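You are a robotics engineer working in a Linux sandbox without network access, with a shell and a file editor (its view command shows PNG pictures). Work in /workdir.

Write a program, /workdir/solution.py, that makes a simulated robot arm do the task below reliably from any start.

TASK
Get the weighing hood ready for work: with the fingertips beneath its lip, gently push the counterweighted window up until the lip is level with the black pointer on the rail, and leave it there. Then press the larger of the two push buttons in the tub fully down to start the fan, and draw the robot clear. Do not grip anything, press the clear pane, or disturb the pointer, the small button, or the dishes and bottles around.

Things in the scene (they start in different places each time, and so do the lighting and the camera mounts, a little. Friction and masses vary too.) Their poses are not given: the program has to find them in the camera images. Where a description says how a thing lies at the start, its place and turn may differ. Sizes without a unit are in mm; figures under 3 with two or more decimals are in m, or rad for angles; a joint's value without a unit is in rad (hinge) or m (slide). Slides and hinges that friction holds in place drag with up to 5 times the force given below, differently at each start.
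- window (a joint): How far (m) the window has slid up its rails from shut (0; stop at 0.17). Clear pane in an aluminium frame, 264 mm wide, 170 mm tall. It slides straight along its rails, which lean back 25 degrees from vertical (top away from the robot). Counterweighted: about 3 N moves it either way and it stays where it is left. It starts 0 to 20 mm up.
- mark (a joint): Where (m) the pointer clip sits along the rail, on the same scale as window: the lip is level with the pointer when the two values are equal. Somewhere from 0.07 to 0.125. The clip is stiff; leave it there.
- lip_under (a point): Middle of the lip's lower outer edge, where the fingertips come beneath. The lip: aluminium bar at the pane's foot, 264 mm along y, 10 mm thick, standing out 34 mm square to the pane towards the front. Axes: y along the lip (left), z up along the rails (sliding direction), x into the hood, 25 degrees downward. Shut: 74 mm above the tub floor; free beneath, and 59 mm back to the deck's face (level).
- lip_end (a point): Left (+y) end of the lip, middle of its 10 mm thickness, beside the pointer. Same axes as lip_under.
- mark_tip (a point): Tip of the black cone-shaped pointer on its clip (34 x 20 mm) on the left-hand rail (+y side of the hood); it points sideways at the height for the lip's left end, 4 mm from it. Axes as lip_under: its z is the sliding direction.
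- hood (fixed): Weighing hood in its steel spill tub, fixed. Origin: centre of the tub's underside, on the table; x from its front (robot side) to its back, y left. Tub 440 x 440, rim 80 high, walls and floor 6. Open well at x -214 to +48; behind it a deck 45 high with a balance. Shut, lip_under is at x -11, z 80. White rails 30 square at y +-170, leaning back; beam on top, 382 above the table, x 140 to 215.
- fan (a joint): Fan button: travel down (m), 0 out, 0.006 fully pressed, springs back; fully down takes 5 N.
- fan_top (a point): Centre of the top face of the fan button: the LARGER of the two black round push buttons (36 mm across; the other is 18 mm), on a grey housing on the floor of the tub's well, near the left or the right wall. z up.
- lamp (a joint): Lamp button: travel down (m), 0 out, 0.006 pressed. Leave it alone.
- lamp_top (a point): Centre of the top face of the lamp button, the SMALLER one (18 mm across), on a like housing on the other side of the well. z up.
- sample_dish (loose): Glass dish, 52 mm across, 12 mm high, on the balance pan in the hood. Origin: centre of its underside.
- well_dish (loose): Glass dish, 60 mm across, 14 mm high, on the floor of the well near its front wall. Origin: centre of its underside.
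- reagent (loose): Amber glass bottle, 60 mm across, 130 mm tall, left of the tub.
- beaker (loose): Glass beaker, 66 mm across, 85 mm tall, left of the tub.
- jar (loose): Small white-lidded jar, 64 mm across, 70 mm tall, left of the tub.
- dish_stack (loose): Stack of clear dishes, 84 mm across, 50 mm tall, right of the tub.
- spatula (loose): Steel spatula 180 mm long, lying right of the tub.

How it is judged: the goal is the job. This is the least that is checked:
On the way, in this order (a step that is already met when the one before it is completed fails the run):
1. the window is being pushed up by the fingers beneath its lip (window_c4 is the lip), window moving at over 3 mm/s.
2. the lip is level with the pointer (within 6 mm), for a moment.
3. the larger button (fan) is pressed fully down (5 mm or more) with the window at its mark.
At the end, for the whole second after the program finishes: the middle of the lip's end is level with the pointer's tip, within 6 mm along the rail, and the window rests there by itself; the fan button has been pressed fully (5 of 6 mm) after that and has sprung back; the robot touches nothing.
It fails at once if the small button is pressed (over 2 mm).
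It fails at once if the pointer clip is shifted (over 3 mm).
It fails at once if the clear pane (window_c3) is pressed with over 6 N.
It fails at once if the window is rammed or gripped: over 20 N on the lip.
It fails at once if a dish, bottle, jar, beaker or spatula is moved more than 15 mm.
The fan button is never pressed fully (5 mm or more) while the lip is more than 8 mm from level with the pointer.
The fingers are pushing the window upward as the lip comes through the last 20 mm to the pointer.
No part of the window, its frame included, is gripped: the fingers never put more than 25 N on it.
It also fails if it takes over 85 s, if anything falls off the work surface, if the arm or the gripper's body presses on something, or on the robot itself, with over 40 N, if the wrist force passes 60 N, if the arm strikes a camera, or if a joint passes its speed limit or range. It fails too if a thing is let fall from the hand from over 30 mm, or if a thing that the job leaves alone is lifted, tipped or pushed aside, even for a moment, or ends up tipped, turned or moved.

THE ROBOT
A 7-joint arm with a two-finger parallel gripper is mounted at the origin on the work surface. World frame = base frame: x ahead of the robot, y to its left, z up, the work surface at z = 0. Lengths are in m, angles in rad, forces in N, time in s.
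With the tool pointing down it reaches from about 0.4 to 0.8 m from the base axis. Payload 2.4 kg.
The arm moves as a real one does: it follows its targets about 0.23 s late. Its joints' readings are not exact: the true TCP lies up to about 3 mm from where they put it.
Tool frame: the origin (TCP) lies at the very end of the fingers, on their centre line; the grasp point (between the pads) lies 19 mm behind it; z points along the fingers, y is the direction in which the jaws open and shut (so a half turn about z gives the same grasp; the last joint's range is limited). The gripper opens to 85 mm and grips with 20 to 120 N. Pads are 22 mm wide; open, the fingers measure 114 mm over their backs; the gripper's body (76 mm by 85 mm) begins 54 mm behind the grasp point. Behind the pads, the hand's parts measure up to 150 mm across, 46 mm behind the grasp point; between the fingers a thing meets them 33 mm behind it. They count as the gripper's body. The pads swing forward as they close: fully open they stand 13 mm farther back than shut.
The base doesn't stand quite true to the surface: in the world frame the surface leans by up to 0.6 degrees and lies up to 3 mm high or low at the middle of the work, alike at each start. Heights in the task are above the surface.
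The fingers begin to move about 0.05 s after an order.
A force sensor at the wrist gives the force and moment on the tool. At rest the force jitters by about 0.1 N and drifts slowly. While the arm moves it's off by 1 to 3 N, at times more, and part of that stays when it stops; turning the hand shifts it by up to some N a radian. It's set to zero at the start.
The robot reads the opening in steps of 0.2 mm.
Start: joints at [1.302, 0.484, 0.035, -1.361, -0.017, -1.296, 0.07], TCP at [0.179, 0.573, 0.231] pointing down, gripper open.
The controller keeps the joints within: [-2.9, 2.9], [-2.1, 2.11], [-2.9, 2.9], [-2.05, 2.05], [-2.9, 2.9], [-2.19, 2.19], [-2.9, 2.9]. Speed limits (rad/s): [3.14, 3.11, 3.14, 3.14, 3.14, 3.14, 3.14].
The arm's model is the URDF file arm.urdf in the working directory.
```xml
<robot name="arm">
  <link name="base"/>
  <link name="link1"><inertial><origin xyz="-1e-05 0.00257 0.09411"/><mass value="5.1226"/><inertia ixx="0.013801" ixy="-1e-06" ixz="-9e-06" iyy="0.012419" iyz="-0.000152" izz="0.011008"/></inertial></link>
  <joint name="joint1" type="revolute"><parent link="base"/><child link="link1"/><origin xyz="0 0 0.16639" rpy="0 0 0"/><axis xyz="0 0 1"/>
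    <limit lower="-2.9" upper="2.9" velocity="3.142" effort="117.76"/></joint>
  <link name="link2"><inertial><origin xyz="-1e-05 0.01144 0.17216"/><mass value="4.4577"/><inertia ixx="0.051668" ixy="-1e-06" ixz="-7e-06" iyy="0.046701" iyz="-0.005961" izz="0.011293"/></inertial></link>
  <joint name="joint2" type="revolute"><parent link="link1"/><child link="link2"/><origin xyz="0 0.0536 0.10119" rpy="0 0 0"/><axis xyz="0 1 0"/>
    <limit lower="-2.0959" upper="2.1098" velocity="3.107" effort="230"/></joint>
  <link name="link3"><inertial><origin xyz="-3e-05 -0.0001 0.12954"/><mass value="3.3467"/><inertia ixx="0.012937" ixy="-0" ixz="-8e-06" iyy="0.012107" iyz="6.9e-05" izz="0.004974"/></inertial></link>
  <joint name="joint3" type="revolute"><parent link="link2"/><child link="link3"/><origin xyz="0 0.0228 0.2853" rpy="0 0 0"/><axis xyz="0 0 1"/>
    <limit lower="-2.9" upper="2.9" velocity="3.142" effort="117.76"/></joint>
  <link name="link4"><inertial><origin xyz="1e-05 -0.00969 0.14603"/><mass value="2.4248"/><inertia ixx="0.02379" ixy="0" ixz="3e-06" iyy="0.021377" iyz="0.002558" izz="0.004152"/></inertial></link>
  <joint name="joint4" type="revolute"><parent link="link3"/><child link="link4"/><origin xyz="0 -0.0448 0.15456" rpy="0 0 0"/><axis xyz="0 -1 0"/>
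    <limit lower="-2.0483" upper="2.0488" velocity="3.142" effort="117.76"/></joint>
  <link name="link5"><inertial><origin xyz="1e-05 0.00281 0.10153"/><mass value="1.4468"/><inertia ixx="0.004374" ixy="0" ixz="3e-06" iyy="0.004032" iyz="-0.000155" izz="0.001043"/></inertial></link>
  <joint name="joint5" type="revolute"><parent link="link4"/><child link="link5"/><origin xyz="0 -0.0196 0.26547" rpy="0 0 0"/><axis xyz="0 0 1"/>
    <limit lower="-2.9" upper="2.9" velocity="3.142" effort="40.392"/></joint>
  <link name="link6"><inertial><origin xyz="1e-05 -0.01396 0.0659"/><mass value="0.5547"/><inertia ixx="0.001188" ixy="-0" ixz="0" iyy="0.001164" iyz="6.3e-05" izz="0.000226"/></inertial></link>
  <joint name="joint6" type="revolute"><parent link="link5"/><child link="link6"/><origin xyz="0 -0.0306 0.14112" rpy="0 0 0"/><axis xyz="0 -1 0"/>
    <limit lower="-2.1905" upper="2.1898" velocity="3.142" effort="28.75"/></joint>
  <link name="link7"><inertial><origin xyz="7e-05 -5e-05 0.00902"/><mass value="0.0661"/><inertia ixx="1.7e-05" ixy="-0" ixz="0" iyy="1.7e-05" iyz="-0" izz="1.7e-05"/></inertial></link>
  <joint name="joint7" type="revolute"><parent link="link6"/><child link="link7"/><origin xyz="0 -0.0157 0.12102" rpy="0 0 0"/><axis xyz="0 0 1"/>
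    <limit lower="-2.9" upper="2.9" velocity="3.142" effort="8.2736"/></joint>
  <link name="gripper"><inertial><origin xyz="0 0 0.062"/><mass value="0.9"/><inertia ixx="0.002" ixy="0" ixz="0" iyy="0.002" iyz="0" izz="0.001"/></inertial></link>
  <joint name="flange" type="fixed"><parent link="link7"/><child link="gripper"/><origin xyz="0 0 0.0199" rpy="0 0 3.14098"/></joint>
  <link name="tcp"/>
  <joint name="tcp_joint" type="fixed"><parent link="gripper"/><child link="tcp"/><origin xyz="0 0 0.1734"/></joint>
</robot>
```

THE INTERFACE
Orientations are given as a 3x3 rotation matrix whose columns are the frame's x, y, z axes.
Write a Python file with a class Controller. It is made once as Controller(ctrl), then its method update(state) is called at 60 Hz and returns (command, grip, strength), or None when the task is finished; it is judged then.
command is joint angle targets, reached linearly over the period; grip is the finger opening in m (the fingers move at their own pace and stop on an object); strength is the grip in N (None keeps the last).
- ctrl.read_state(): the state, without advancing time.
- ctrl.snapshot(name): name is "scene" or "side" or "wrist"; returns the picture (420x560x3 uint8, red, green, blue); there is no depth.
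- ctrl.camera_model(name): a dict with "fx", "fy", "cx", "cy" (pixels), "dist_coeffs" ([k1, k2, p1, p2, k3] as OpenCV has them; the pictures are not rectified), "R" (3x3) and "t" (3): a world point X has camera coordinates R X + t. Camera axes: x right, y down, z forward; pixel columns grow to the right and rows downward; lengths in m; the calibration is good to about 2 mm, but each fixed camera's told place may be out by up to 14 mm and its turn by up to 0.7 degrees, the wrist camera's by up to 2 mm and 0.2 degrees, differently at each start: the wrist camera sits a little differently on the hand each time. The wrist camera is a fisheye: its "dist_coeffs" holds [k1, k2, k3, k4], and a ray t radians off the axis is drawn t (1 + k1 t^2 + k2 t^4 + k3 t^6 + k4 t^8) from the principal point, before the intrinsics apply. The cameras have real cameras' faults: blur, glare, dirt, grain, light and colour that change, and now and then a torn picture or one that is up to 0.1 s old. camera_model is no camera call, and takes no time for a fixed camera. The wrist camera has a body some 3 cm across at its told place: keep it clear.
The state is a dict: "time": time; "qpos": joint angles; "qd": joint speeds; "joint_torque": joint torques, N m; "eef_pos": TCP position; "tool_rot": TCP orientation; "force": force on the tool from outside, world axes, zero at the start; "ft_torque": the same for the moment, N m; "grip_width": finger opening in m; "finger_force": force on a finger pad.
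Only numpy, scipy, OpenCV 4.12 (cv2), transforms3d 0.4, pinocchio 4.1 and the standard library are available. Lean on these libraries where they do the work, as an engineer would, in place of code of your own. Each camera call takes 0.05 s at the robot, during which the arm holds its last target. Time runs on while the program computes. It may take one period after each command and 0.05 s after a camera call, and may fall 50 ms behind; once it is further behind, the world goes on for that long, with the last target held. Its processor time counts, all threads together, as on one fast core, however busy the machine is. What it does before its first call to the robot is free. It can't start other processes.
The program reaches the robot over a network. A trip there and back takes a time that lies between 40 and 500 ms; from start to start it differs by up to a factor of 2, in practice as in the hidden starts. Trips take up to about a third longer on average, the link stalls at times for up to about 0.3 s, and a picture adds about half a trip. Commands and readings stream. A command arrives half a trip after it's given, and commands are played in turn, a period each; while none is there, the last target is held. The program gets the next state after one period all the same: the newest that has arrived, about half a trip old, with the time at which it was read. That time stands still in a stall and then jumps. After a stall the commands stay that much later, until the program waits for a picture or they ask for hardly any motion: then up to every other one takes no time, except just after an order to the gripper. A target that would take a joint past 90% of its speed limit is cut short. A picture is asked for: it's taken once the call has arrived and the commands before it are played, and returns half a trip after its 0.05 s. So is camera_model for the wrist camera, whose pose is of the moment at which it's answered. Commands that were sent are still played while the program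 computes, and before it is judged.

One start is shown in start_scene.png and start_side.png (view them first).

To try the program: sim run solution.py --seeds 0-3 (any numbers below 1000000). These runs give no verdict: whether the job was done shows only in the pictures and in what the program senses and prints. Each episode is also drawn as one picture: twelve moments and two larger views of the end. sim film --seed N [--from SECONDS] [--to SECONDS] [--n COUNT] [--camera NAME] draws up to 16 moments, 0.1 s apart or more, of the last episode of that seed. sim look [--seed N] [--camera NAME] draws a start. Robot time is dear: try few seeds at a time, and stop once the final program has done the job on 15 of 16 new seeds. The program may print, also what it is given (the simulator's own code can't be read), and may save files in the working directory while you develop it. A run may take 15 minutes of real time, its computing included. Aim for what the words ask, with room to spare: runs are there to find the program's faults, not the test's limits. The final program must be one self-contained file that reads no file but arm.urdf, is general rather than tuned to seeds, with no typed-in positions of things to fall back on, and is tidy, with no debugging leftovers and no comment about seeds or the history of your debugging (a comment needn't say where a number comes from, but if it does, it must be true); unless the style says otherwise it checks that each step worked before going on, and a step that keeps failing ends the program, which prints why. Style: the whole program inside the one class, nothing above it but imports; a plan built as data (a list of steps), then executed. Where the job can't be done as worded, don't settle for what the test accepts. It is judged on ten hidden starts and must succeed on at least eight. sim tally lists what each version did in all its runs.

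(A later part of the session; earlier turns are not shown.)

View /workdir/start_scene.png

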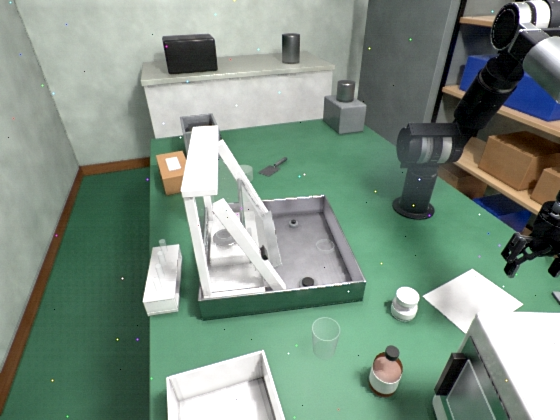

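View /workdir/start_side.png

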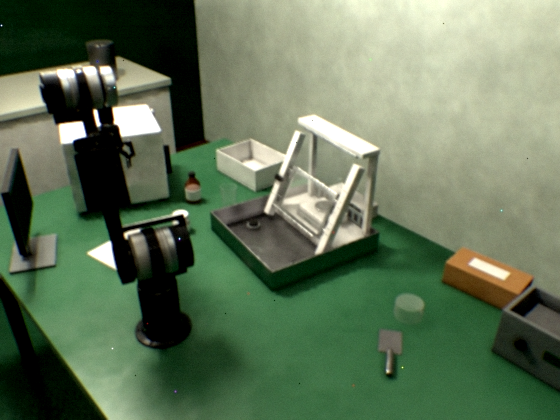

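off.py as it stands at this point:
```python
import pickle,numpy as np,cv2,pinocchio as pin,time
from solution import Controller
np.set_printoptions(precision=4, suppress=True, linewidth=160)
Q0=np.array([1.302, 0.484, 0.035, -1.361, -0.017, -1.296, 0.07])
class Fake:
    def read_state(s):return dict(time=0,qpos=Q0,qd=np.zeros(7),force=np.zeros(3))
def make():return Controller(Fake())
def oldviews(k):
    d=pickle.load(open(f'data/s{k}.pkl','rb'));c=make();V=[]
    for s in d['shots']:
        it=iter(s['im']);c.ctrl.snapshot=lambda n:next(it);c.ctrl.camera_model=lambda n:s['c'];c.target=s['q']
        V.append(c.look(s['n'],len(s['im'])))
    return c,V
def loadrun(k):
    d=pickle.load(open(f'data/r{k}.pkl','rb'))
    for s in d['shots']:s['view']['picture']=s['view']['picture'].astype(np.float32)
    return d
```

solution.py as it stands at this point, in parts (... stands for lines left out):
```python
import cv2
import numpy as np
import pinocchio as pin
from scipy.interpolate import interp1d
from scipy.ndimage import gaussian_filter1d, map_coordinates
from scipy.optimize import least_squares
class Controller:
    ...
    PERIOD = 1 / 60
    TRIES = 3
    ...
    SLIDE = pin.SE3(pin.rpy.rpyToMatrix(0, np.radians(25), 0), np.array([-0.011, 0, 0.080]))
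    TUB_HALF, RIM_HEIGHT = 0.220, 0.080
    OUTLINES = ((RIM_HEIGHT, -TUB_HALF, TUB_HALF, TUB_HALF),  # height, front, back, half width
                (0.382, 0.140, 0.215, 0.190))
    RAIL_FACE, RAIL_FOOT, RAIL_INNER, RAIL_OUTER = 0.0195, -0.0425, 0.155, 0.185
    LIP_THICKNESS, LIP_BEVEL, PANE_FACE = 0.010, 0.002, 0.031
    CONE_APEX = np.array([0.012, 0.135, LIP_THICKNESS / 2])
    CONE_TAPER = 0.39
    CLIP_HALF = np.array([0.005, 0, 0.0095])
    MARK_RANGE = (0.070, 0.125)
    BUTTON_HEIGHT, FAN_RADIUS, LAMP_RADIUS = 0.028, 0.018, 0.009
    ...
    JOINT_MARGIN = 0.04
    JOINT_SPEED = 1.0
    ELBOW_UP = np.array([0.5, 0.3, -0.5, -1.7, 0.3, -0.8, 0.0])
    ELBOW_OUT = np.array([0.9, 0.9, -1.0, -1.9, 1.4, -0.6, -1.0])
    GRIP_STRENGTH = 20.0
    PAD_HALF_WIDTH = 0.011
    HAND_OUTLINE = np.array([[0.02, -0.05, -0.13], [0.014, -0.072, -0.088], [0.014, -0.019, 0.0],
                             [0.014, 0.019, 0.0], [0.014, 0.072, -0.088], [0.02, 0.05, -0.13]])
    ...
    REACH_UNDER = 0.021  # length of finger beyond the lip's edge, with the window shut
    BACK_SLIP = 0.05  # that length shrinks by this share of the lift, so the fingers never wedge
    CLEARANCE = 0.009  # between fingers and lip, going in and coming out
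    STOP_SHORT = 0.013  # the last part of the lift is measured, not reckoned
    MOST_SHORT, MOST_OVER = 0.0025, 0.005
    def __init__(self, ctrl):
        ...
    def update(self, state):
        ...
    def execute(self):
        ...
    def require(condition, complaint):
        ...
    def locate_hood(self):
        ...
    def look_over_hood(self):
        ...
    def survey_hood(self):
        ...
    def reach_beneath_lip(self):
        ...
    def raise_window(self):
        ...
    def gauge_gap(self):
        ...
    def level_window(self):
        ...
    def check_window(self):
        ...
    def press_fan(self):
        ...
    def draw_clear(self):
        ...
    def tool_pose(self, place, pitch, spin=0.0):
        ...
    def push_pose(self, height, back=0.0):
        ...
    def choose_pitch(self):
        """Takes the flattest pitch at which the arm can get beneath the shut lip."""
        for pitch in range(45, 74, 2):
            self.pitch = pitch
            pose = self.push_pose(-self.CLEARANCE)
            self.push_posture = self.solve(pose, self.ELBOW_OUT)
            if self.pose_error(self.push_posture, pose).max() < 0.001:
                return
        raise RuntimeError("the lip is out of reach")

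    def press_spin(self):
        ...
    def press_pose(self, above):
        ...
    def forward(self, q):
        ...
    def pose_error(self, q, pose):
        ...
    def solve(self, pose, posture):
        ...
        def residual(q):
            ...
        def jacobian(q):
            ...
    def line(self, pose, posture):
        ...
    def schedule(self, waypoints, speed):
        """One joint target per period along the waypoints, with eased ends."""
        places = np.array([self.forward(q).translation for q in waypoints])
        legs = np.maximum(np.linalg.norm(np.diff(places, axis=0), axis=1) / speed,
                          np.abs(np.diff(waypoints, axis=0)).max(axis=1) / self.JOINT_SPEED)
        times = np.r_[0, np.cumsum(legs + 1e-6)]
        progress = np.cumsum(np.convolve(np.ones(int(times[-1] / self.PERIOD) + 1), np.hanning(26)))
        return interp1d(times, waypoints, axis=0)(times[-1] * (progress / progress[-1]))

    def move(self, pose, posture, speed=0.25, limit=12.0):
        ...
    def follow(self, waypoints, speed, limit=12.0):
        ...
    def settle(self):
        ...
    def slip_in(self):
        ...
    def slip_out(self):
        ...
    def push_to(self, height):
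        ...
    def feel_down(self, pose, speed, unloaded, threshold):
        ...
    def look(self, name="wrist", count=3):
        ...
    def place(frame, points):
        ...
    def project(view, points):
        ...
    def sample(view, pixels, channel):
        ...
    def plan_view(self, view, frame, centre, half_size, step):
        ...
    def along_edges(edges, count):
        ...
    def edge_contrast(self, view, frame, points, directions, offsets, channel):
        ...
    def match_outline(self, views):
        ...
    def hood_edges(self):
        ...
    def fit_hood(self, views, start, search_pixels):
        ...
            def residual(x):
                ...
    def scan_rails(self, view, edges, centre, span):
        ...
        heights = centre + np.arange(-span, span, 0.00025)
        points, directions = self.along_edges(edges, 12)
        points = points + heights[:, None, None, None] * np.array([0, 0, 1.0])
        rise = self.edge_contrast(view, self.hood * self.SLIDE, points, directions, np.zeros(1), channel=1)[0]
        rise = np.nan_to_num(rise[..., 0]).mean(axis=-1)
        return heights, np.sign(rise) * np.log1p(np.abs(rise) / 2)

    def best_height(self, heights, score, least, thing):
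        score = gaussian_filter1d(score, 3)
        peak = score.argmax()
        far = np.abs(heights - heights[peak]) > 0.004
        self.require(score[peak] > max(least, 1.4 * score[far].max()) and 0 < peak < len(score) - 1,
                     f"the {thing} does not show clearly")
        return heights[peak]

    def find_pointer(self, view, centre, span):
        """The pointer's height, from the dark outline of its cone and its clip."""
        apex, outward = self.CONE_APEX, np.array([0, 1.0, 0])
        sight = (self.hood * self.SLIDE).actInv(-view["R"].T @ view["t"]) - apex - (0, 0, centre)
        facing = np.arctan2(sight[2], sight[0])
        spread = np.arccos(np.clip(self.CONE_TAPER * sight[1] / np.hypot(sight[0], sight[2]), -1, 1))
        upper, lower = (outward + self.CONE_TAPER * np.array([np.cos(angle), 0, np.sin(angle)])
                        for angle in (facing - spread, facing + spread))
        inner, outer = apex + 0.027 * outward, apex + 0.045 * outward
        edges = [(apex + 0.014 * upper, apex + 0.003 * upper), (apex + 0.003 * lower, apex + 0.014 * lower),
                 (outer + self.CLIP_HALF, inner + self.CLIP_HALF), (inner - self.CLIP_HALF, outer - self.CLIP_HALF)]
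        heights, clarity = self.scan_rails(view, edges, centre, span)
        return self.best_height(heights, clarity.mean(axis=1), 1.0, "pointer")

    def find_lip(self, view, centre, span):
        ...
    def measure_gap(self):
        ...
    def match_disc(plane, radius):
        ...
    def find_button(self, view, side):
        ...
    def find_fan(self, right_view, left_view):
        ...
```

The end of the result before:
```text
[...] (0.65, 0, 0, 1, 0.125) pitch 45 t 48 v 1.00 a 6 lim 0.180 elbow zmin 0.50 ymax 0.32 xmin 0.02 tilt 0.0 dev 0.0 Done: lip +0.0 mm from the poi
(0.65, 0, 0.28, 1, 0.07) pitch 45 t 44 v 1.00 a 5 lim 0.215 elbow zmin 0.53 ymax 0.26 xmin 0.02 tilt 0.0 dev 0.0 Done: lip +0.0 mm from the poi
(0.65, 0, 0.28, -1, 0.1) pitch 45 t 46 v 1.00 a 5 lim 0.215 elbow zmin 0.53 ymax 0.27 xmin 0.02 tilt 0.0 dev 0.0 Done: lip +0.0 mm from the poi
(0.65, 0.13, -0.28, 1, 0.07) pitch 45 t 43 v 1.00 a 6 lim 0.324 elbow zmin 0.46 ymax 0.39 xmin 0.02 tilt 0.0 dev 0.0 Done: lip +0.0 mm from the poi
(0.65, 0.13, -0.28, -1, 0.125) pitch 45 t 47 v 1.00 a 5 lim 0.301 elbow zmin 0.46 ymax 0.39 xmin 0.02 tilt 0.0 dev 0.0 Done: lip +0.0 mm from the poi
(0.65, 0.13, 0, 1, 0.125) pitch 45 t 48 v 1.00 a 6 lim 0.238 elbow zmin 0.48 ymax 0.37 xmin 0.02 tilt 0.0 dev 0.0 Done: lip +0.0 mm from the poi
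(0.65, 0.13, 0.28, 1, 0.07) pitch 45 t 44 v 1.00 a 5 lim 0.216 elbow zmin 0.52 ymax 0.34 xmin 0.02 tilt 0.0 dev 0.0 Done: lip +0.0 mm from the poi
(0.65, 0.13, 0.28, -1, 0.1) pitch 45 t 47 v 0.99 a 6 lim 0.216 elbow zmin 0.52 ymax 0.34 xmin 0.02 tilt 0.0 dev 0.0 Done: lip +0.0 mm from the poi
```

```bash
cd /workdir && cat > t14.py <<'E'
from off import *
for x,y,yaw in((.49,0,-.28),(.55,.13,-.28)):
    c=make();H=pin.SE3(pin.rpy.rpyToMatrix(0,0,yaw),np.array([x,y,0.]))
    c.look=lambda *a:None;c.fit_hood=lambda *a:(H,1);c.match_outline=lambda *a:(H,2);c.find_pointer=lambda *a:.1;c.find_fan=lambda *a:np.array([-.085,.15,.028]);g=iter([.016,0]);c.measure_gap=lambda:next(g)
    n=0;q=Q0;v0=0
    while n<2200 and (r:=c.update(dict(time=n/60,qpos=c.target,qd=np.zeros(7),force=np.zeros(3),eef_pos=np.zeros(3)))):
        n+=1;v=(r[0]-q)*60;q=r[0]
        if abs(v-v0).max()*60>10:print(round(n/60,2),H.actInv(c.forward(q).translation),q.round(2),((v-v0)*60).round())
        v0=v
    print()
E
python3 t14.py
```

```text
3.83 [-0.1406 -0.1139  0.2294] [ 0.98  0.04 -1.   -1.97  0.03 -1.12  0.24] [-2.  8. -0.  6. 12. -9. -7.]
4.1 [-0.14   -0.1185  0.224 ] [ 1.12  0.21 -1.26 -1.95  0.22 -1.1   0.06] [-49. -10.  42. -10. -10.  10.  -5.]
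4.12 [-0.14   -0.1205  0.2213] [ 1.11  0.22 -1.25 -1.96  0.23 -1.09  0.04] [-47.  -9.  40. -10.  -9.  10.  -5.]
Could not press the fan button (try 1 of 3): the fingers met no button

10.87 [-0.0114  0.0001  0.0505] [ 1.29  1.03 -1.02 -1.96  1.64 -0.16 -0.53] [ -4.  -4.   3.  -0.  17.   2. -22.]
Could not press the fan button (try 1 of 3): the fingers met no button
```

```bash
cd /workdir && python3 - <<'E'
s=open('solution.py').read()
s=s.replace('''        return interp1d(times, waypoints, axis=0)(times[-1] * (progress / progress[-1]))''','''        targets = interp1d(times, waypoints, axis=0)(times[-1] * (progress / progress[-1]))
        return gaussian_filter1d(targets, 2, axis=0, mode="nearest")''')
s=s.replace('with eased ends."""','with eased ends and corners."""')
s=s.replace('''            if self.pose_error(self.push_posture, pose).max() < 0.001:
''','''            wrist_bent = abs(self.push_posture[5]) > 0.35  # a straight wrist is singular
            if wrist_bent and self.pose_error(self.push_posture, pose).max() < 0.001:
''')
open('solution.py','w').write(s)
E
OMP_NUM_THREADS=1 python3 dry.py | awk '{print $1,$2,$3,$7,$9,$13,$15,$(NF-7)}' | sort -k6 -n -r | head -6; OMP_NUM_THREADS=1 python3 dry.py | grep -vc Done
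cat solution.py devtail.py > dev2.py; cat >> dev2.py <<'E'
Logged=Controller
class Controller(Logged):
    calls=0
    def measure_gap(s):
        s.calls+=1;g=super().measure_gap();print('  true reading %.1f'%(g*1000))
        if s.calls==1:raise RuntimeError('forced')
        return g-0.006 if s.calls==2 else g
E
sim run dev2.py --seeds 6
```

```text
(0.49, 0, -0.28, 67 47 18 0.041 0.0
(0.49, 0, -0.28, 67 43 18 0.041 0.0
(0.49, 0.13, -0.28, 57 47 11 0.041 0.0
(0.49, 0.13, -0.28, 57 43 11 0.041 0.0
(0.49, 0, 0, 69 47 7 0.041 0.0
(0.49, 0.13, 0.28, 65 45 6 0.041 0.0
0
seed 6: ran (72.58 s, 2.21 s of it while the program computed)
  peaks (forces smoothed over 0.04 s; joint_speed as a share of its limit): {'wrist_N': 11.75, 'joint_speed': 0.31}
  printed:
    0.0 locate the hood
      outline 2.06
    0.0 look over the hood
    4.8 survey the hood
      fit 0.79 [ 0.5161  0.035  -0.0007] [ 0.0044 -0.0022 -0.0625]
      button [-0.0855 -0.1475  0.028 ] 0.67
      button [-0.0795  0.148   0.028 ] 1.18
      pointer 104.8 score 2.80 next 0.92
    12.5 reach beneath the lip
      pitch 63
    19.6 raise the window
    27.2 gauge the gap
      pointer 106.8 score 1.29 next 0.88
      lip 90.8 score 6.77 next 1.70
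      true reading 16.0
      pointer 106.0 score 2.27 next 0.30
      lip 89.3 score 6.74 next 2.82
      true reading 16.8
    32.2 level the window
    40.2 check the window
      pointer 106.0 score 2.30 next 0.02
      lip 100.3 score 5.89 next 1.52
      true reading 5.8
    Could not check the window (try 1 of 3): the lip is -5.8 mm from the pointer
    44.8 level the window
    52.3 check the window
      pointer 106.3 score 2.39 next 0.48
      lip 106.0 score 6.02 next 0.99
      true reading 0.3
    56.7 press the fan button
      felt at 26.1
      felt at 21.5
    68.0 draw clear
    Done: lip -0.3 mm from the pointer, fan button pressed.
    data/r6.pkl
seed 6 drawn, picture: /workdir/pics/film_10_6.png
1 run
```

```bash
cd /workdir && cat > t15.py <<'E'
from off import *
from scipy.ndimage import gaussian_filter1d
import sys
rows=[]
for k in map(int,sys.argv[1:]):
    d=loadrun(k);S=d['shots'];c=make();c.hood=pin.SE3(S[6]['hood']);m=d['end']['mark'];row=[]
    idx=[5,8,12] if k<2 else [5,6,len(S)-1]
    for i in idx:
        v=S[i]['view'];keep={}
        def scan(view,edges,ce,sp,o=Controller.scan_rails):
            keep['e']=np.array(edges);keep['r']=o(c,view,edges,ce,sp);return keep['r']
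        c.scan_rails=scan
        try:h=c.find_pointer(v,m,.012)
        except RuntimeError as e:print(e);h=m
        H,cl=keep['r'];cl=gaussian_filter1d(cl,3,axis=0)
        print(k,i,'%.1f'%(h*1000),((H[cl.argmax(0)]-h)*1000).round(1),cl.max(0).round(1))
        uv=c.project(v,c.place(c.hood*c.SLIDE,keep['e']+[0,0,h]));o=uv.reshape(-1,2).mean(0).astype(int)-[50,30];o[0]=max(o[0],0)
        I=cv2.resize(v['picture'][o[1]:o[1]+60,o[0]:o[0]+100,::-1].astype(np.uint8),None,fx=4,fy=4,interpolation=cv2.INTER_CUBIC)
        for a,b in ((uv-o)*4+1.5).round().astype(int):cv2.line(I,tuple(a),tuple(b),(0,0,255))
        row.append(I)
    rows.append(np.vstack(row))
cv2.imwrite('pics/a.png',np.hstack(rows[-5:]))
E
python3 t15.py 0 1 2 3 4 5 6
```

View /workdir/pics/a.png

```text
0 5 92.5 [ 0.5 -0.8 -0.3  0.5] [3.9 3.5 3.7 3.7]
0 8 97.0 [-1.5  0.8  0.   0. ] [2.2 2.1 3.4 3.2]
0 12 93.5 [ 0.8 -0.5  0.   0.3] [3.5 3.3 3.3 3.5]
1 5 120.0 [-0.3  0.5 -1.   1.3] [3.3 3.4 3.3 3.3]
1 8 121.5 [-4.5  1.5 -0.3  0. ] [2.8 2.7 3.5 3.2]
1 12 120.3 [ 0.3  0.  -0.5  0.5] [2.9 3.  2.6 2.9]
2 5 94.0 [  0.5   0.  -10.    0.3] [3.9 4.  2.5 3.1]
2 6 97.8 [ -2.5   1.3 -11.   -0.5] [2.2 2.4 1.5 3.3]
2 7 95.3 [ 0.5 -0.3 -7.8  0.3] [3.5 3.4 2.4 2.9]
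3 5 91.3 [ 0.5 -0.3 -0.3  0.5] [3.9 3.9 3.6 3.8]
3 6 96.0 [ -3.  -16.8   0.   -0.3] [2.  2.5 3.2 3.3]
3 7 92.0 [ 0.5 -0.5  0.   0. ] [3.5 3.4 3.1 3.3]
4 5 92.5 [ 0.8 -0.5 -0.3  0.3] [3.5 3.5 2.2 3.5]
4 6 96.3 [-3.8  2.3  0.   0. ] [1.1 1.9 1.8 2.9]
4 7 93.0 [ 0.3 -0.5 -8.   0. ] [3.1 3.  1.4 2.6]
5 5 109.8 [ 0.3 -0.3 -0.3 -0.3] [3.8 3.8 3.1 3.3]
5 6 113.8 [-1.5  1.   0.  -0.3] [1.7 1.8 2.6 2.9]
5 7 110.3 [ 0.5 -0.3  0.  -0.3] [3.2 3.1 2.5 2.8]
6 5 104.8 [1.3 0.3 4.  0.8] [3.6 3.3 2.6 3.2]
6 6 106.8 [7.  8.3 4.8 0.3] [1.4 2.2 2.4 2.7]
6 9 106.3 [0.3 0.3 3.3 0.3] [3.1 2.8 2.3 3. ]
```

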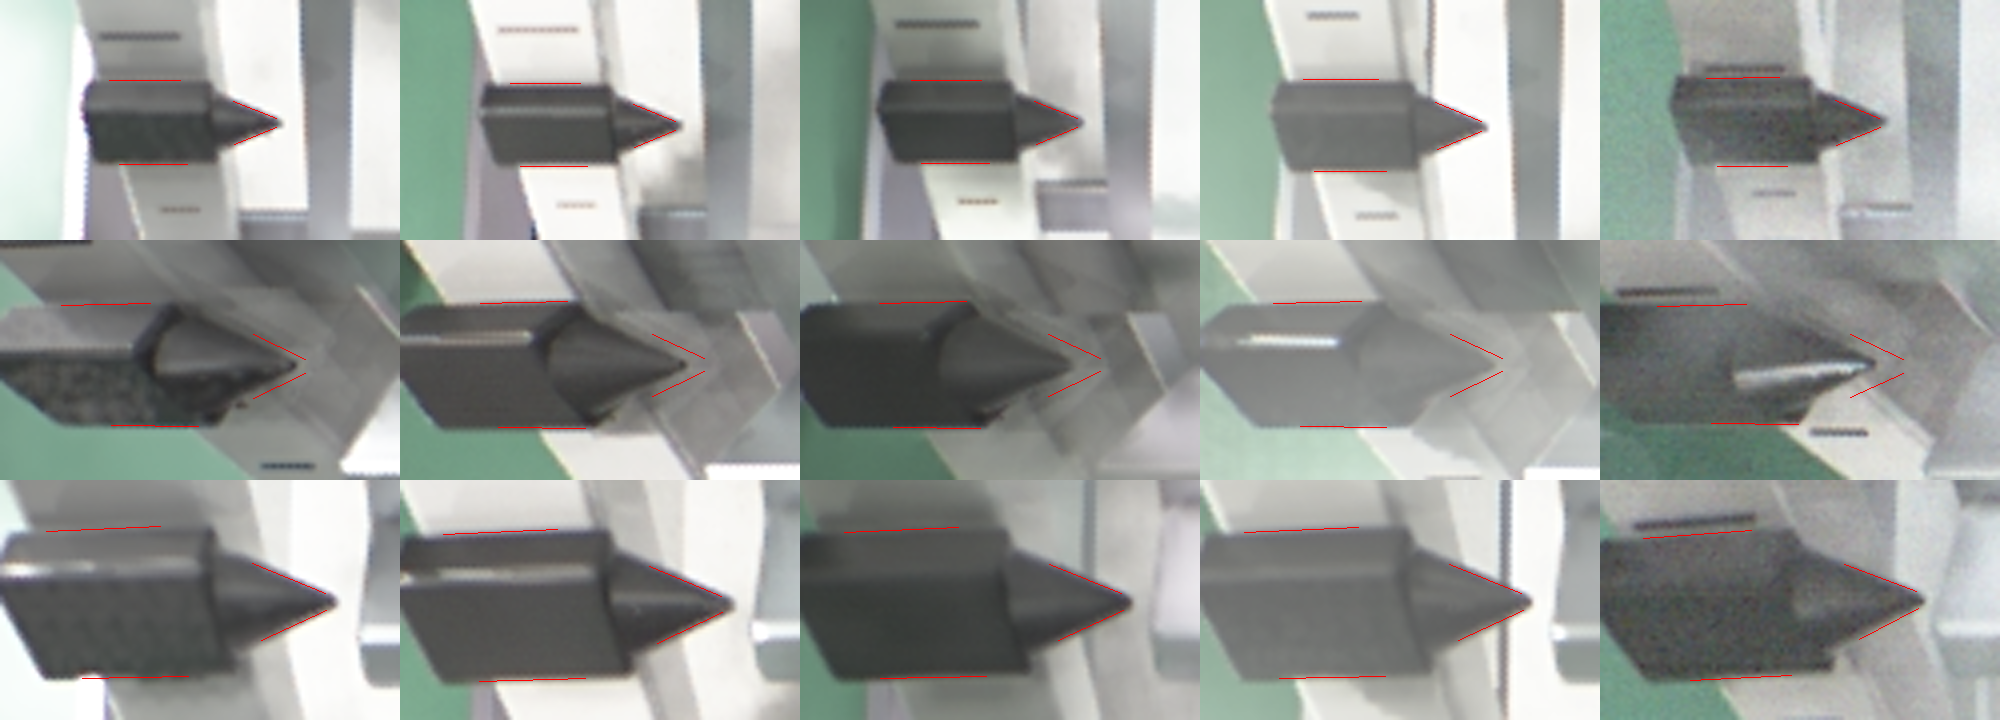

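```bash
cd /workdir && python3 - <<'E'
s=open('solution.py').read()
s=s.replace('''        heights, clarity = self.scan_rails(view, edges, centre, span)
        return self.best_height(heights, clarity.mean(axis=1), 1.0, "pointer")''','''        shifted = np.vstack([edges + shift * outward for shift in np.linspace(-0.008, 0.008, 11)])
        heights, clarity = self.scan_rails(view, shifted, centre, span)
        score = clarity.reshape(len(heights), -1, len(edges)).mean(axis=2).max(axis=1)
        return self.best_height(heights, score, 1.5, "pointer")''')
s=s.replace('''        """The pointer's height, from the dark outline of its cone and its clip."""''','''        """The pointer's height, from the dark outline of its cone and its clip.

        The outline is also tried a little to either side, as the arm's readings are not exact.
        """''')
open('solution.py','w').write(s)
E
cat > t16.py <<'E'
from off import *
from scipy.ndimage import gaussian_filter1d
import sys
for k in map(int,sys.argv[1:]):
    d=loadrun(k);S=d['shots'];c=make();c.hood=pin.SE3(S[6]['hood']);m=d['end']['mark'];out=[]
    def bh(h,score,least,thing):
        g=gaussian_filter1d(score,3);p=g.argmax();out.append('%s %.1f (%.1f/%.1f)'%(thing[0],1000*h[p],g[p],g[abs(h-h[p])>.004].max()));return h[p]
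    c.best_height=bh;c.mark=m
    c.find_pointer(S[5]['view'],.0975,.0375)
    for i in([8,12] if k<2 else range(6,len(S))):
        c.look=lambda:S[i]['view'];c.height=S[i].get('height',m-(.012 if i==8 else .001));out.append('| gap %.1f'%(1000*c.measure_gap()))
    print(k,*out)
E
python3 t16.py 0 1 2 3 4 5 6
```

```text
0 p 92.5 (3.6/1.4) p 97.0 (2.8/1.4) l 82.5 (7.1/3.1) | gap 14.5 p 93.5 (3.4/1.2) l 90.0 (7.0/2.1) | gap 3.5
1 p 120.0 (3.0/1.0) p 121.5 (3.3/1.6) l 108.5 (4.0/1.6) | gap 13.0 p 120.3 (2.8/0.7) l 118.0 (7.4/1.9) | gap 2.3
2 p 94.0 (3.3/1.5) p 97.8 (2.1/1.2) l 82.5 (6.7/3.0) | gap 15.2 p 95.3 (2.6/1.0) l 93.5 (6.2/1.8) | gap 1.8
3 p 91.3 (3.8/1.5) p 96.0 (2.8/1.5) l 79.5 (7.8/2.2) | gap 16.5 p 92.0 (3.3/1.2) l 92.3 (6.0/1.6) | gap -0.3
4 p 92.5 (3.1/1.5) p 96.3 (2.3/1.0) l 80.0 (6.0/2.6) | gap 16.2 p 93.0 (2.5/1.2) l 92.3 (7.0/2.8) | gap 0.8
5 p 109.8 (3.5/1.5) p 113.8 (2.3/0.9) l 96.3 (8.0/2.3) | gap 17.5 p 110.3 (2.9/1.0) l 109.5 (6.3/1.8) | gap 0.8
6 p 104.8 (2.8/1.8) p 107.0 (2.4/1.5) l 90.8 (6.8/1.7) | gap 16.2 p 106.0 (2.3/1.1) l 89.3 (6.7/2.8) | gap 16.8 p 105.8 (2.3/1.4) l 100.3 (5.9/1.5) | gap 5.5 p 106.0 (2.4/1.3) l 106.0 (6.0/1.0) | gap 0.0
```

```bash
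cd /workdir && sed -i 's/max(least, 1.4 \* score/max(least, 1.25 * score/' solution.py && sed -n 1,330p solution.py; awk 'length>112' solution.py
```

```text
import cv2
import numpy as np
import pinocchio as pin
from scipy.interpolate import interp1d
from scipy.ndimage import gaussian_filter1d, map_coordinates
from scipy.optimize import least_squares


class Controller:
    """Raises the hood's window to its pointer, presses the fan button and draws clear.

    The *hood* frame is the tub's. The *slide* frame sits on the lower outer edge of the shut
    lip: x into the hood, y along the lip, z up the rails. A *height* is a place on the window's
    scale, along that z. Lengths are in m, forces in N. The fingers stay shut throughout.
    """

    PERIOD = 1 / 60
    TRIES = 3

    # The hood's shape.
    SLIDE = pin.SE3(pin.rpy.rpyToMatrix(0, np.radians(25), 0), np.array([-0.011, 0, 0.080]))
    TUB_HALF, RIM_HEIGHT = 0.220, 0.080
    OUTLINES = ((RIM_HEIGHT, -TUB_HALF, TUB_HALF, TUB_HALF),  # height, front, back, half width
                (0.382, 0.140, 0.215, 0.190))
    RAIL_FACE, RAIL_FOOT, RAIL_INNER, RAIL_OUTER = 0.0195, -0.0425, 0.155, 0.185
    LIP_THICKNESS, LIP_BEVEL, PANE_FACE = 0.010, 0.002, 0.031
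    CONE_APEX = np.array([0.012, 0.135, LIP_THICKNESS / 2])
    CONE_TAPER = 0.39
    CLIP_HALF = np.array([0.005, 0, 0.0095])
    MARK_RANGE = (0.070, 0.125)
    BUTTON_HEIGHT, FAN_RADIUS, LAMP_RADIUS = 0.028, 0.018, 0.009

    # The arm and the shut hand.
    JOINT_MARGIN = 0.04
    JOINT_SPEED = 1.0
    ELBOW_UP = np.array([0.5, 0.3, -0.5, -1.7, 0.3, -0.8, 0.0])
    ELBOW_OUT = np.array([0.9, 0.9, -1.0, -1.9, 1.4, -0.6, -1.0])
    GRIP_STRENGTH = 20.0
    PAD_HALF_WIDTH = 0.011
    HAND_OUTLINE = np.array([[0.02, -0.05, -0.13], [0.014, -0.072, -0.088], [0.014, -0.019, 0.0],
                             [0.014, 0.019, 0.0], [0.014, 0.072, -0.088], [0.02, 0.05, -0.13]])

    # The push.
    REACH_UNDER = 0.021  # length of finger beyond the lip's edge, with the window shut
    BACK_SLIP = 0.05  # that length shrinks by this share of the lift, so the fingers never wedge
    CLEARANCE = 0.009  # between fingers and lip, going in and coming out
    STOP_SHORT = 0.013  # the last part of the lift is measured, not reckoned
    MOST_SHORT, MOST_OVER = 0.0025, 0.005

    def __init__(self, ctrl):
        self.ctrl = ctrl
        self.model = pin.buildModelFromUrdf("arm.urdf")
        self.data = self.model.createData()
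        self.tcp = self.model.getFrameId("tcp")
        self.bounds = (self.model.lowerPositionLimit + self.JOINT_MARGIN,
                       self.model.upperPositionLimit - self.JOINT_MARGIN)
        self.state = ctrl.read_state()
        self.target = np.array(self.state["qpos"])
        self.stale_ticks = 0
        self.hood = self.overview = self.mark = self.fan = self.gap = None
        self.pitch = self.push_posture = None
        self.beneath = False  # whether the fingertips are under the lip
        self.height = 0.0  # the highest that the fingers have carried the lip
        self.setbacks = 0  # failures so far; close looks are taken from a new place after each
        self.plan = [  # name, action, the step to take up again if it fails
            ("locate the hood", self.locate_hood, "locate the hood"),
            ("look over the hood", self.look_over_hood, "locate the hood"),
            ("survey the hood", self.survey_hood, "survey the hood"),
            ("reach beneath the lip", self.reach_beneath_lip, "survey the hood"),
            ("raise the window", self.raise_window, "raise the window"),
            ("gauge the gap", self.gauge_gap, "gauge the gap"),
            ("level the window", self.level_window, "gauge the gap"),
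            ("check the window", self.check_window, "level the window"),
            ("press the fan button", self.press_fan, "press the fan button"),
            ("draw clear", self.draw_clear, "draw clear"),
        ]
        self.script = self.execute()

    def update(self, state):
        self.stale_ticks = self.stale_ticks + 1 if state["time"] == self.state["time"] else 0
        self.state = state
        target = next(self.script, None)
        if target is None:
            return None
        self.target = target
        return target, 0.0, self.GRIP_STRENGTH

    def execute(self):
        """Works through the plan. Each step yields joint targets and raises if its check fails."""
        names = [name for name, _, _ in self.plan]
        failures = dict.fromkeys(names, 0)
        index = 0
        while index < len(self.plan):
            name, action, resume = self.plan[index]
            try:
                yield from action()
                index += 1
            except RuntimeError as fault:
                failures[name] += 1
                self.setbacks += 1
                print(f"Could not {name} (try {failures[name]} of {self.TRIES}): {fault}")
                if failures[name] == self.TRIES:
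                    print("Giving up.")
                    return
                index = names.index(resume)
        print(f"Done: lip {-1000 * self.gap:+.1f} mm from the pointer, fan button pressed.")

    @staticmethod
    def require(condition, complaint):
        if not condition:
            raise RuntimeError(complaint)

    # ---------------------------------------------------------------- steps

    def locate_hood(self):
        """A rough pose from the fixed cameras, searched for over the arm's working area."""
        yield self.target
        views = [self.look(name, 1) for name in ("scene", "side")]
        self.hood, prominence = self.match_outline(views)
        self.require(prominence > 1.15, "nothing in the pictures has the tub's outline")

    def look_over_hood(self):
        """Brings the wrist camera high over the tub and fits the hood to what it sees."""
        above = self.tool_pose((-0.14, 0, 0.39), 88)
        lifted = self.forward(self.target)
        lifted.translation[2] = above.translation[2]
        yield from self.move(lifted, self.target, speed=0.3)
        yield from self.follow(np.linspace(self.target, self.solve(above, self.ELBOW_UP), 10), 0.5)
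        self.overview = self.look()
        shifts = np.arange(-2, 3) * 0.014
        starts = [self.hood * pin.SE3(np.eye(3), np.array([x, y, 0])) for x in shifts for y in shifts[::2]]
        fits = [self.fit_hood([self.overview], start, (12, 7, 4, 2)) for start in starts]
        hood, share = max(fits, key=lambda fit: fit[1])
        self.require(share > 0.4, f"only {share:.0%} of the hood's edges were found")
        self.hood = hood

    def survey_hood(self):
        """Close looks at both buttons and the pointer, which also sharpen the hood's pose."""
        inward, views = 0.04 * (self.setbacks % 3), []
        for place, pitch in (((-0.14, -0.15 + inward, 0.18), 88), ((-0.14, 0.11 - inward, 0.18), 88),
                             ((-0.05, 0.10 - inward, 0.21), 65)):
            yield from self.move(self.tool_pose(place, pitch), self.ELBOW_UP)
            views.append(self.look())
        hood, share = self.fit_hood([self.overview] + views, self.hood, (6, 4, 2, 2))
        self.require(share > 0.3, f"only {share:.0%} of the hood's edges were found")
        self.hood = hood
        self.fan = self.find_fan(*views[:2])
        self.mark = self.find_pointer(views[2], np.mean(self.MARK_RANGE), np.ptp(self.MARK_RANGE) / 2 + 0.01)

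    def reach_beneath_lip(self):
        """Slips the fingertips under the lip, held as flat as the arm's reach allows."""
        self.choose_pitch()
        yield from self.slip_in()

    def raise_window(self):
        """Lifts the lip to a little below the pointer; the next step sees whether it got there."""
        yield from self.push_to(self.mark - self.STOP_SHORT)

    def gauge_gap(self):
        """Reads the gap left to the pointer from where the hand is or, in glare, from aside."""
        try:
            self.gap = self.measure_gap()
        except RuntimeError:
            yield from self.slip_out()
            self.gap = self.measure_gap()

    def level_window(self):
        if self.gap > 0:
            yield from self.slip_in()
            yield from self.push_to(self.height + self.gap)

    def check_window(self):
        """Lets go, and sees that the window rests level with the pointer by itself."""
        yield from self.slip_out()
        self.gap = 0.0  # should the reading fail, there is nothing to push by
        self.gap = self.measure_gap()
        self.require(-self.MOST_OVER < self.gap < self.MOST_SHORT,
                     f"the lip is {-1000 * self.gap:+.1f} mm from the pointer")

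    def press_fan(self):
        """Presses until the button, having given way on its spring, is firm against its stop."""
        yield from self.move(self.press_pose(0.11), self.ELBOW_UP)
        yield from self.move(self.press_pose(0.009), self.target, speed=0.08, limit=7)
        unloaded, floor = np.array(self.state["force"]), self.press_pose(-0.013)
        touch = yield from self.feel_down(floor, 0.006, unloaded, 2.0)
        stop = yield from self.feel_down(floor, 0.002, unloaded, 7.0)
        yield from self.move(self.press_pose(0.012), self.target, speed=0.03, limit=35)
        self.require(touch is not None and stop is not None, "the fingers met no button")
        self.require(touch - stop > 0.003, "what the fingers met did not give way")

    def draw_clear(self):
        yield from self.move(self.press_pose(0.12), self.target)
        yield from self.move(self.tool_pose((-0.16, self.fan[1] / 2, 0.30), 90, self.press_spin()), self.target)

    # ---------------------------------------------------------------- hand poses

    def tool_pose(self, place, pitch, spin=0.0):
        """TCP at a place in the hood frame, fingers `pitch` degrees below level, camera on top."""
        turn = pin.rpy.rpyToMatrix(np.pi, np.radians(pitch - 90), 0) @ pin.rpy.rpyToMatrix(0, 0, spin)
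        return self.hood * pin.SE3(turn, np.array(place, float))

    def push_pose(self, height, back=0.0):
        """The pose in which the pads' sides carry the lip at `height`, drawn `back` out of the hood.

        Drawn back, the hand steepens, so that the wrist comes no nearer to the arm's base.
        """
        edge = self.SLIDE * np.array([-back, 0, height])
        reach = self.REACH_UNDER - self.BACK_SLIP * height
        offset = pin.SE3(np.eye(3), np.array([-self.PAD_HALF_WIDTH, 0, reach]))
        return self.tool_pose(edge, self.pitch + 200 * back) * offset

    def choose_pitch(self):
        """Takes the flattest pitch at which the arm can get beneath the shut lip."""
        for pitch in range(45, 74, 2):
            self.pitch = pitch
            pose = self.push_pose(-self.CLEARANCE)
            self.push_posture = self.solve(pose, self.ELBOW_OUT)
            wrist_bent = abs(self.push_posture[5]) > 0.35  # a straight wrist is singular
            if wrist_bent and self.pose_error(self.push_posture, pose).max() < 0.001:
                return
        raise RuntimeError("the lip is out of reach")

    def press_spin(self):
        """Turns the hand's wide side parallel to the wall beside the button."""
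        return np.sign(self.fan[1]) * np.pi / 2

    def press_pose(self, above):
        return self.tool_pose(self.fan + (0, 0, above), 90, self.press_spin())

    # ---------------------------------------------------------------- motion

    def forward(self, q):
        pin.framesForwardKinematics(self.model, self.data, q)
        return self.data.oMf[self.tcp].copy()

    def pose_error(self, q, pose):
        """Distance and angle between the TCP at `q` and `pose`."""
        error = pose.actInv(self.forward(q))
        return np.array([np.linalg.norm(error.translation), np.linalg.norm(pin.log3(error.rotation))])

    def solve(self, pose, posture):
        """Joint angles for a pose, near a posture. Out of reach, the orientation gives way first."""
        turn_weight, posture_weight = 0.05, 0.0005

        def residual(q):
            now = self.forward(q)
            return np.r_[now.translation - pose.translation,
                         turn_weight * pin.log3(now.rotation @ pose.rotation.T),
                         posture_weight * (q - posture)]

        def jacobian(q):
            rows = pin.computeFrameJacobian(self.model, self.data, q, self.tcp, pin.LOCAL_WORLD_ALIGNED)
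            return np.vstack([rows[:3], turn_weight * rows[3:], posture_weight * np.eye(len(q))])

        start = np.clip(posture, self.bounds[0] + 1e-6, self.bounds[1] - 1e-6)
        return least_squares(residual, start, jacobian, self.bounds, gtol=1e-12, max_nfev=100).x

    def line(self, pose, posture):
        """Joint waypoints of a straight move from the present target."""
        goal = self.solve(pose, posture)
        distance, angle = self.pose_error(goal, pose)
        self.require(distance < 0.004 and angle < 0.25, "a pose is out of reach")
        start, end = self.forward(self.target), self.forward(goal)
        shift, turn = end.translation - start.translation, pin.log3(start.rotation.T @ end.rotation)
        count = int(np.linalg.norm(shift) / 0.008 + np.abs(goal - self.target).max() / 0.2) + 1
        return np.array([self.target] + [
            self.solve(pin.SE3(start.rotation @ pin.exp3(turn * t), start.translation + shift * t),
                       self.target + (goal - self.target) * t) for t in np.arange(1, count + 1) / count])

    def schedule(self, waypoints, speed):
        """One joint target per period along the waypoints, with eased ends and corners."""
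        places = np.array([self.forward(q).translation for q in waypoints])
        legs = np.maximum(np.linalg.norm(np.diff(places, axis=0), axis=1) / speed,
                          np.abs(np.diff(waypoints, axis=0)).max(axis=1) / self.JOINT_SPEED)
        times = np.r_[0, np.cumsum(legs + 1e-6)]
        progress = np.cumsum(np.convolve(np.ones(int(times[-1] / self.PERIOD) + 1), np.hanning(26)))
        targets = interp1d(times, waypoints, axis=0)(times[-1] * (progress / progress[-1]))
        return gaussian_filter1d(targets, 2, axis=0, mode="nearest")

    def move(self, pose, posture, speed=0.25, limit=12.0):
        yield from self.follow(self.line(pose, posture), speed, limit)

    def follow(self, waypoints, speed, limit=12.0):
        """Runs through the waypoints; backs off and raises if the force changes by over `limit`."""
        targets, before = self.schedule(waypoints, speed), np.array(self.state["force"])
        for index, target in enumerate(targets):
            yield target
            force = np.linalg.norm(self.state["force"] - before)
            if force > limit:
                yield from targets[index::-1]
                yield from self.settle()
                raise RuntimeError(f"the hand met {force:.1f} N")
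        yield from self.settle()

    def settle(self):
        """Holds the target until fresh readings show the arm at rest there."""
        calm = 0
        for _ in range(120):
            yield self.target
            if not self.stale_ticks:
                still = (np.abs(self.state["qd"]).max() < 0.015
                         and np.abs(self.state["qpos"] - self.target).max() < 0.004)
                calm = calm + 1 if still else 0
            if calm == 5:
                return

    def slip_in(self):
        """Brings the fingertips beneath the lip, not yet touching it."""
        if not self.beneath:
            below = self.height - self.CLEARANCE
            yield from self.move(self.push_pose(max(below, 0.05), back=0.06), self.push_posture)
            yield from self.move(self.push_pose(below, back=0.032), self.push_posture, speed=0.08, limit=7)
            yield from self.move(self.push_pose(below), self.push_posture, speed=0.025, limit=5)
            self.beneath = True

    def slip_out(self):
        """Lowers the fingers off the lip and takes the camera in front of the pointer."""
        if self.beneath:
            below = self.height - self.CLEARANCE
            yield from self.move(self.push_pose(below, back=0.005), self.push_posture, speed=0.03, limit=25)
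            yield from self.move(self.push_pose(below, back=0.05), self.push_posture, speed=0.08, limit=7)
            self.beneath = False
        aside = self.SLIDE * np.array([-0.07, 0.09 - 0.03 * (self.setbacks % 3), self.mark - 0.06])
        yield from self.move(self.tool_pose(aside, 75), self.ELBOW_UP)

    def push_to(self, height):
        yield from self.move(self.push_pose(height), self.push_posture, speed=0.015, limit=19)
        self.height = height

    def feel_down(self, pose, speed, unloaded, threshold):
        rise = sum(side * self.sample(view, centres + (0.8 * side * left + shift * along)[..., None, :], channel)
                 (outer + self.CLIP_HALF, inner + self.CLIP_HALF), (inner - self.CLIP_HALF, outer - self.CLIP_HALF)]
        pane, over_bevel, under_bevel, underside = clarity.reshape(len(heights), len(lines), -1).transpose(1, 0, 2)
```

```bash
cd /workdir && python3 - <<'E'
s=open('solution.py').read()
def r(a,b):
    global s
    assert a in s,a
    s=s.replace(a,b)
r("share > 0.3,","share > 0.25,");r("share > 0.4,","share > 0.3,")
r("touch - stop > 0.003","touch - stop > 0.0025");r("unloaded, 7.0)","unloaded, 8.0)")
r("self.pitch + 200 * back","self.pitch + self.STEEPENING * back")
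r("    MOST_SHORT, MOST_OVER = 0.0025, 0.005\n","    STEEPENING = 200  # degrees of pitch per metre drawn back from the lip\n    MOST_SHORT, MOST_OVER = 0.0025, 0.005  # how far from the pointer the lip may be left\n")
r('''        rise = sum(side * self.sample(view, centres + (0.8 * side * left + shift * along)[..., None, :], channel)
                   for side in (1, -1) for shift in (-1.5, 0, 1.5)) / 3
        return rise, pixels, left''','''        taps = [(side, 0.8 * side * left + shift * along) for side in (1, -1) for shift in (-1.5, 0, 1.5)]
        rise = sum(side * self.sample(view, centres + tap[..., None, :], channel) for side, tap in taps) / 3
        return rise, pixels, left''')
r('''        edges = [(apex + 0.014 * upper, apex + 0.003 * upper), (apex + 0.003 * lower, apex + 0.014 * lower),
                 (outer + self.CLIP_HALF, inner + self.CLIP_HALF), (inner - self.CLIP_HALF, outer - self.CLIP_HALF)]''',
'''        edges = np.array([(apex + 0.014 * upper, apex + 0.003 * upper),
                          (apex + 0.003 * lower, apex + 0.014 * lower),
                          (outer + self.CLIP_HALF, inner + self.CLIP_HALF),
                          (inner - self.CLIP_HALF, outer - self.CLIP_HALF)])''')
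r("        pane, over_bevel, under_bevel, underside = clarity.reshape(len(heights), len(lines), -1).transpose(1, 0, 2)","        pane, over_bevel, under_bevel, underside = np.split(clarity, len(lines), axis=1)")
r("    def level_window(self):\n",'    def level_window(self):\n        """Pushes the lip up by the gap last read."""\n')
r("    def draw_clear(self):\n",'    def draw_clear(self):\n        """Lifts the hand out of the tub and away from the hood."""\n')
r("    def best_height(self, heights, score, least, thing):\n",'    def best_height(self, heights, score, least, thing):\n        """The height at which a score peaks, provided that the peak is high and has no rival."""\n')
r('''        yield from self.move(self.tool_pose((-0.16, self.fan[1] / 2, 0.30), 90, self.press_spin()), self.target)''','''        clear = self.tool_pose((-0.16, self.fan[1] / 2, 0.30), 90, self.press_spin())
        yield from self.move(clear, self.target)''')
open('solution.py','w').write(s)
E
python3 t16.py 1 6 && sim run solution.py --seeds 100-107
```

```text
1 p 120.0 (3.0/1.0) p 121.5 (3.3/1.6) l 108.5 (4.0/1.6) | gap 13.0 p 120.3 (2.8/0.7) l 118.0 (7.4/1.9) | gap 2.3
6 p 104.8 (2.8/1.8) p 107.0 (2.4/1.5) l 90.8 (6.8/1.7) | gap 16.2 p 106.0 (2.3/1.1) l 89.3 (6.7/2.8) | gap 16.8 p 105.8 (2.3/1.4) l 100.3 (5.9/1.5) | gap 5.5 p 106.0 (2.4/1.3) l 106.0 (6.0/1.0) | gap 0.0
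seed 100: ran (50.41 s, 2.17 s of it while the program computed)
  peaks (forces smoothed over 0.04 s; joint_speed as a share of its limit): {'wrist_N': 11.7, 'joint_speed': 0.32}
  printed:
    Done: lip +0.5 mm from the pointer, fan button pressed.
seed 101: ran (53.48 s, 2.26 s of it while the program computed)
  peaks (forces smoothed over 0.04 s; joint_speed as a share of its limit): {'wrist_N': 13.34, 'joint_speed': 0.31}
  printed:
    Done: lip -0.8 mm from the pointer, fan button pressed.
seed 102: ran (51.12 s, 2.09 s of it while the program computed)
  peaks (forces smoothed over 0.04 s; joint_speed as a share of its limit): {'wrist_N': 13.52, 'joint_speed': 0.32}
  printed:
    Done: lip -0.0 mm from the pointer, fan button pressed.
seed 103: ran (48.03 s, 2.06 s of it while the program computed)
  peaks (forces smoothed over 0.04 s; joint_speed as a share of its limit): {'wrist_N': 11.8, 'joint_speed': 0.32}
  printed:
    Done: lip +0.3 mm from the pointer, fan button pressed.
seed 104: ran (49.51 s, 1.94 s of it while the program computed)
  peaks (forces smoothed over 0.04 s; joint_speed as a share of its limit): {'wrist_N': 11.27, 'joint_speed': 0.32}
  printed:
    Done: lip -0.3 mm from the pointer, fan button pressed.
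seed 105: ran (61.27 s, 2.43 s of it while the program computed)
  peaks (forces smoothed over 0.04 s; joint_speed as a share of its limit): {'wrist_N': 13.29, 'joint_speed': 0.31}
  printed:
    Done: lip -0.3 mm from the pointer, fan button pressed.
seed 106: ran (50.59 s, 2.17 s of it while the program computed)
  peaks (forces smoothed over 0.04 s; joint_speed as a share of its limit): {'wrist_N': 11.64, 'joint_speed': 0.32}
  printed:
    Done: lip -0.0 mm from the pointer, fan button pressed.
seed 107: ran (48.83 s, 2.1 s of it while the program computed)
  peaks (forces smoothed over 0.04 s; joint_speed as a share of its limit): {'wrist_N': 12.89, 'joint_speed': 0.31}
  printed:
    Done: lip -0.5 mm from the pointer, fan button pressed.
seed 100 drawn, picture: /workdir/pics/film_18_100.png
seed 101 drawn, picture: /workdir/pics/film_18_101.png
seed 102 drawn, picture: /workdir/pics/film_18_102.png
seed 103 drawn, picture: /workdir/pics/film_18_103.png
seed 104 drawn, picture: /workdir/pics/film_18_104.png
seed 105 drawn, picture: /workdir/pics/film_18_105.png
seed 106 drawn, picture: /workdir/pics/film_18_106.png
seed 107 drawn, picture: /workdir/pics/film_18_107.png
8 run
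```

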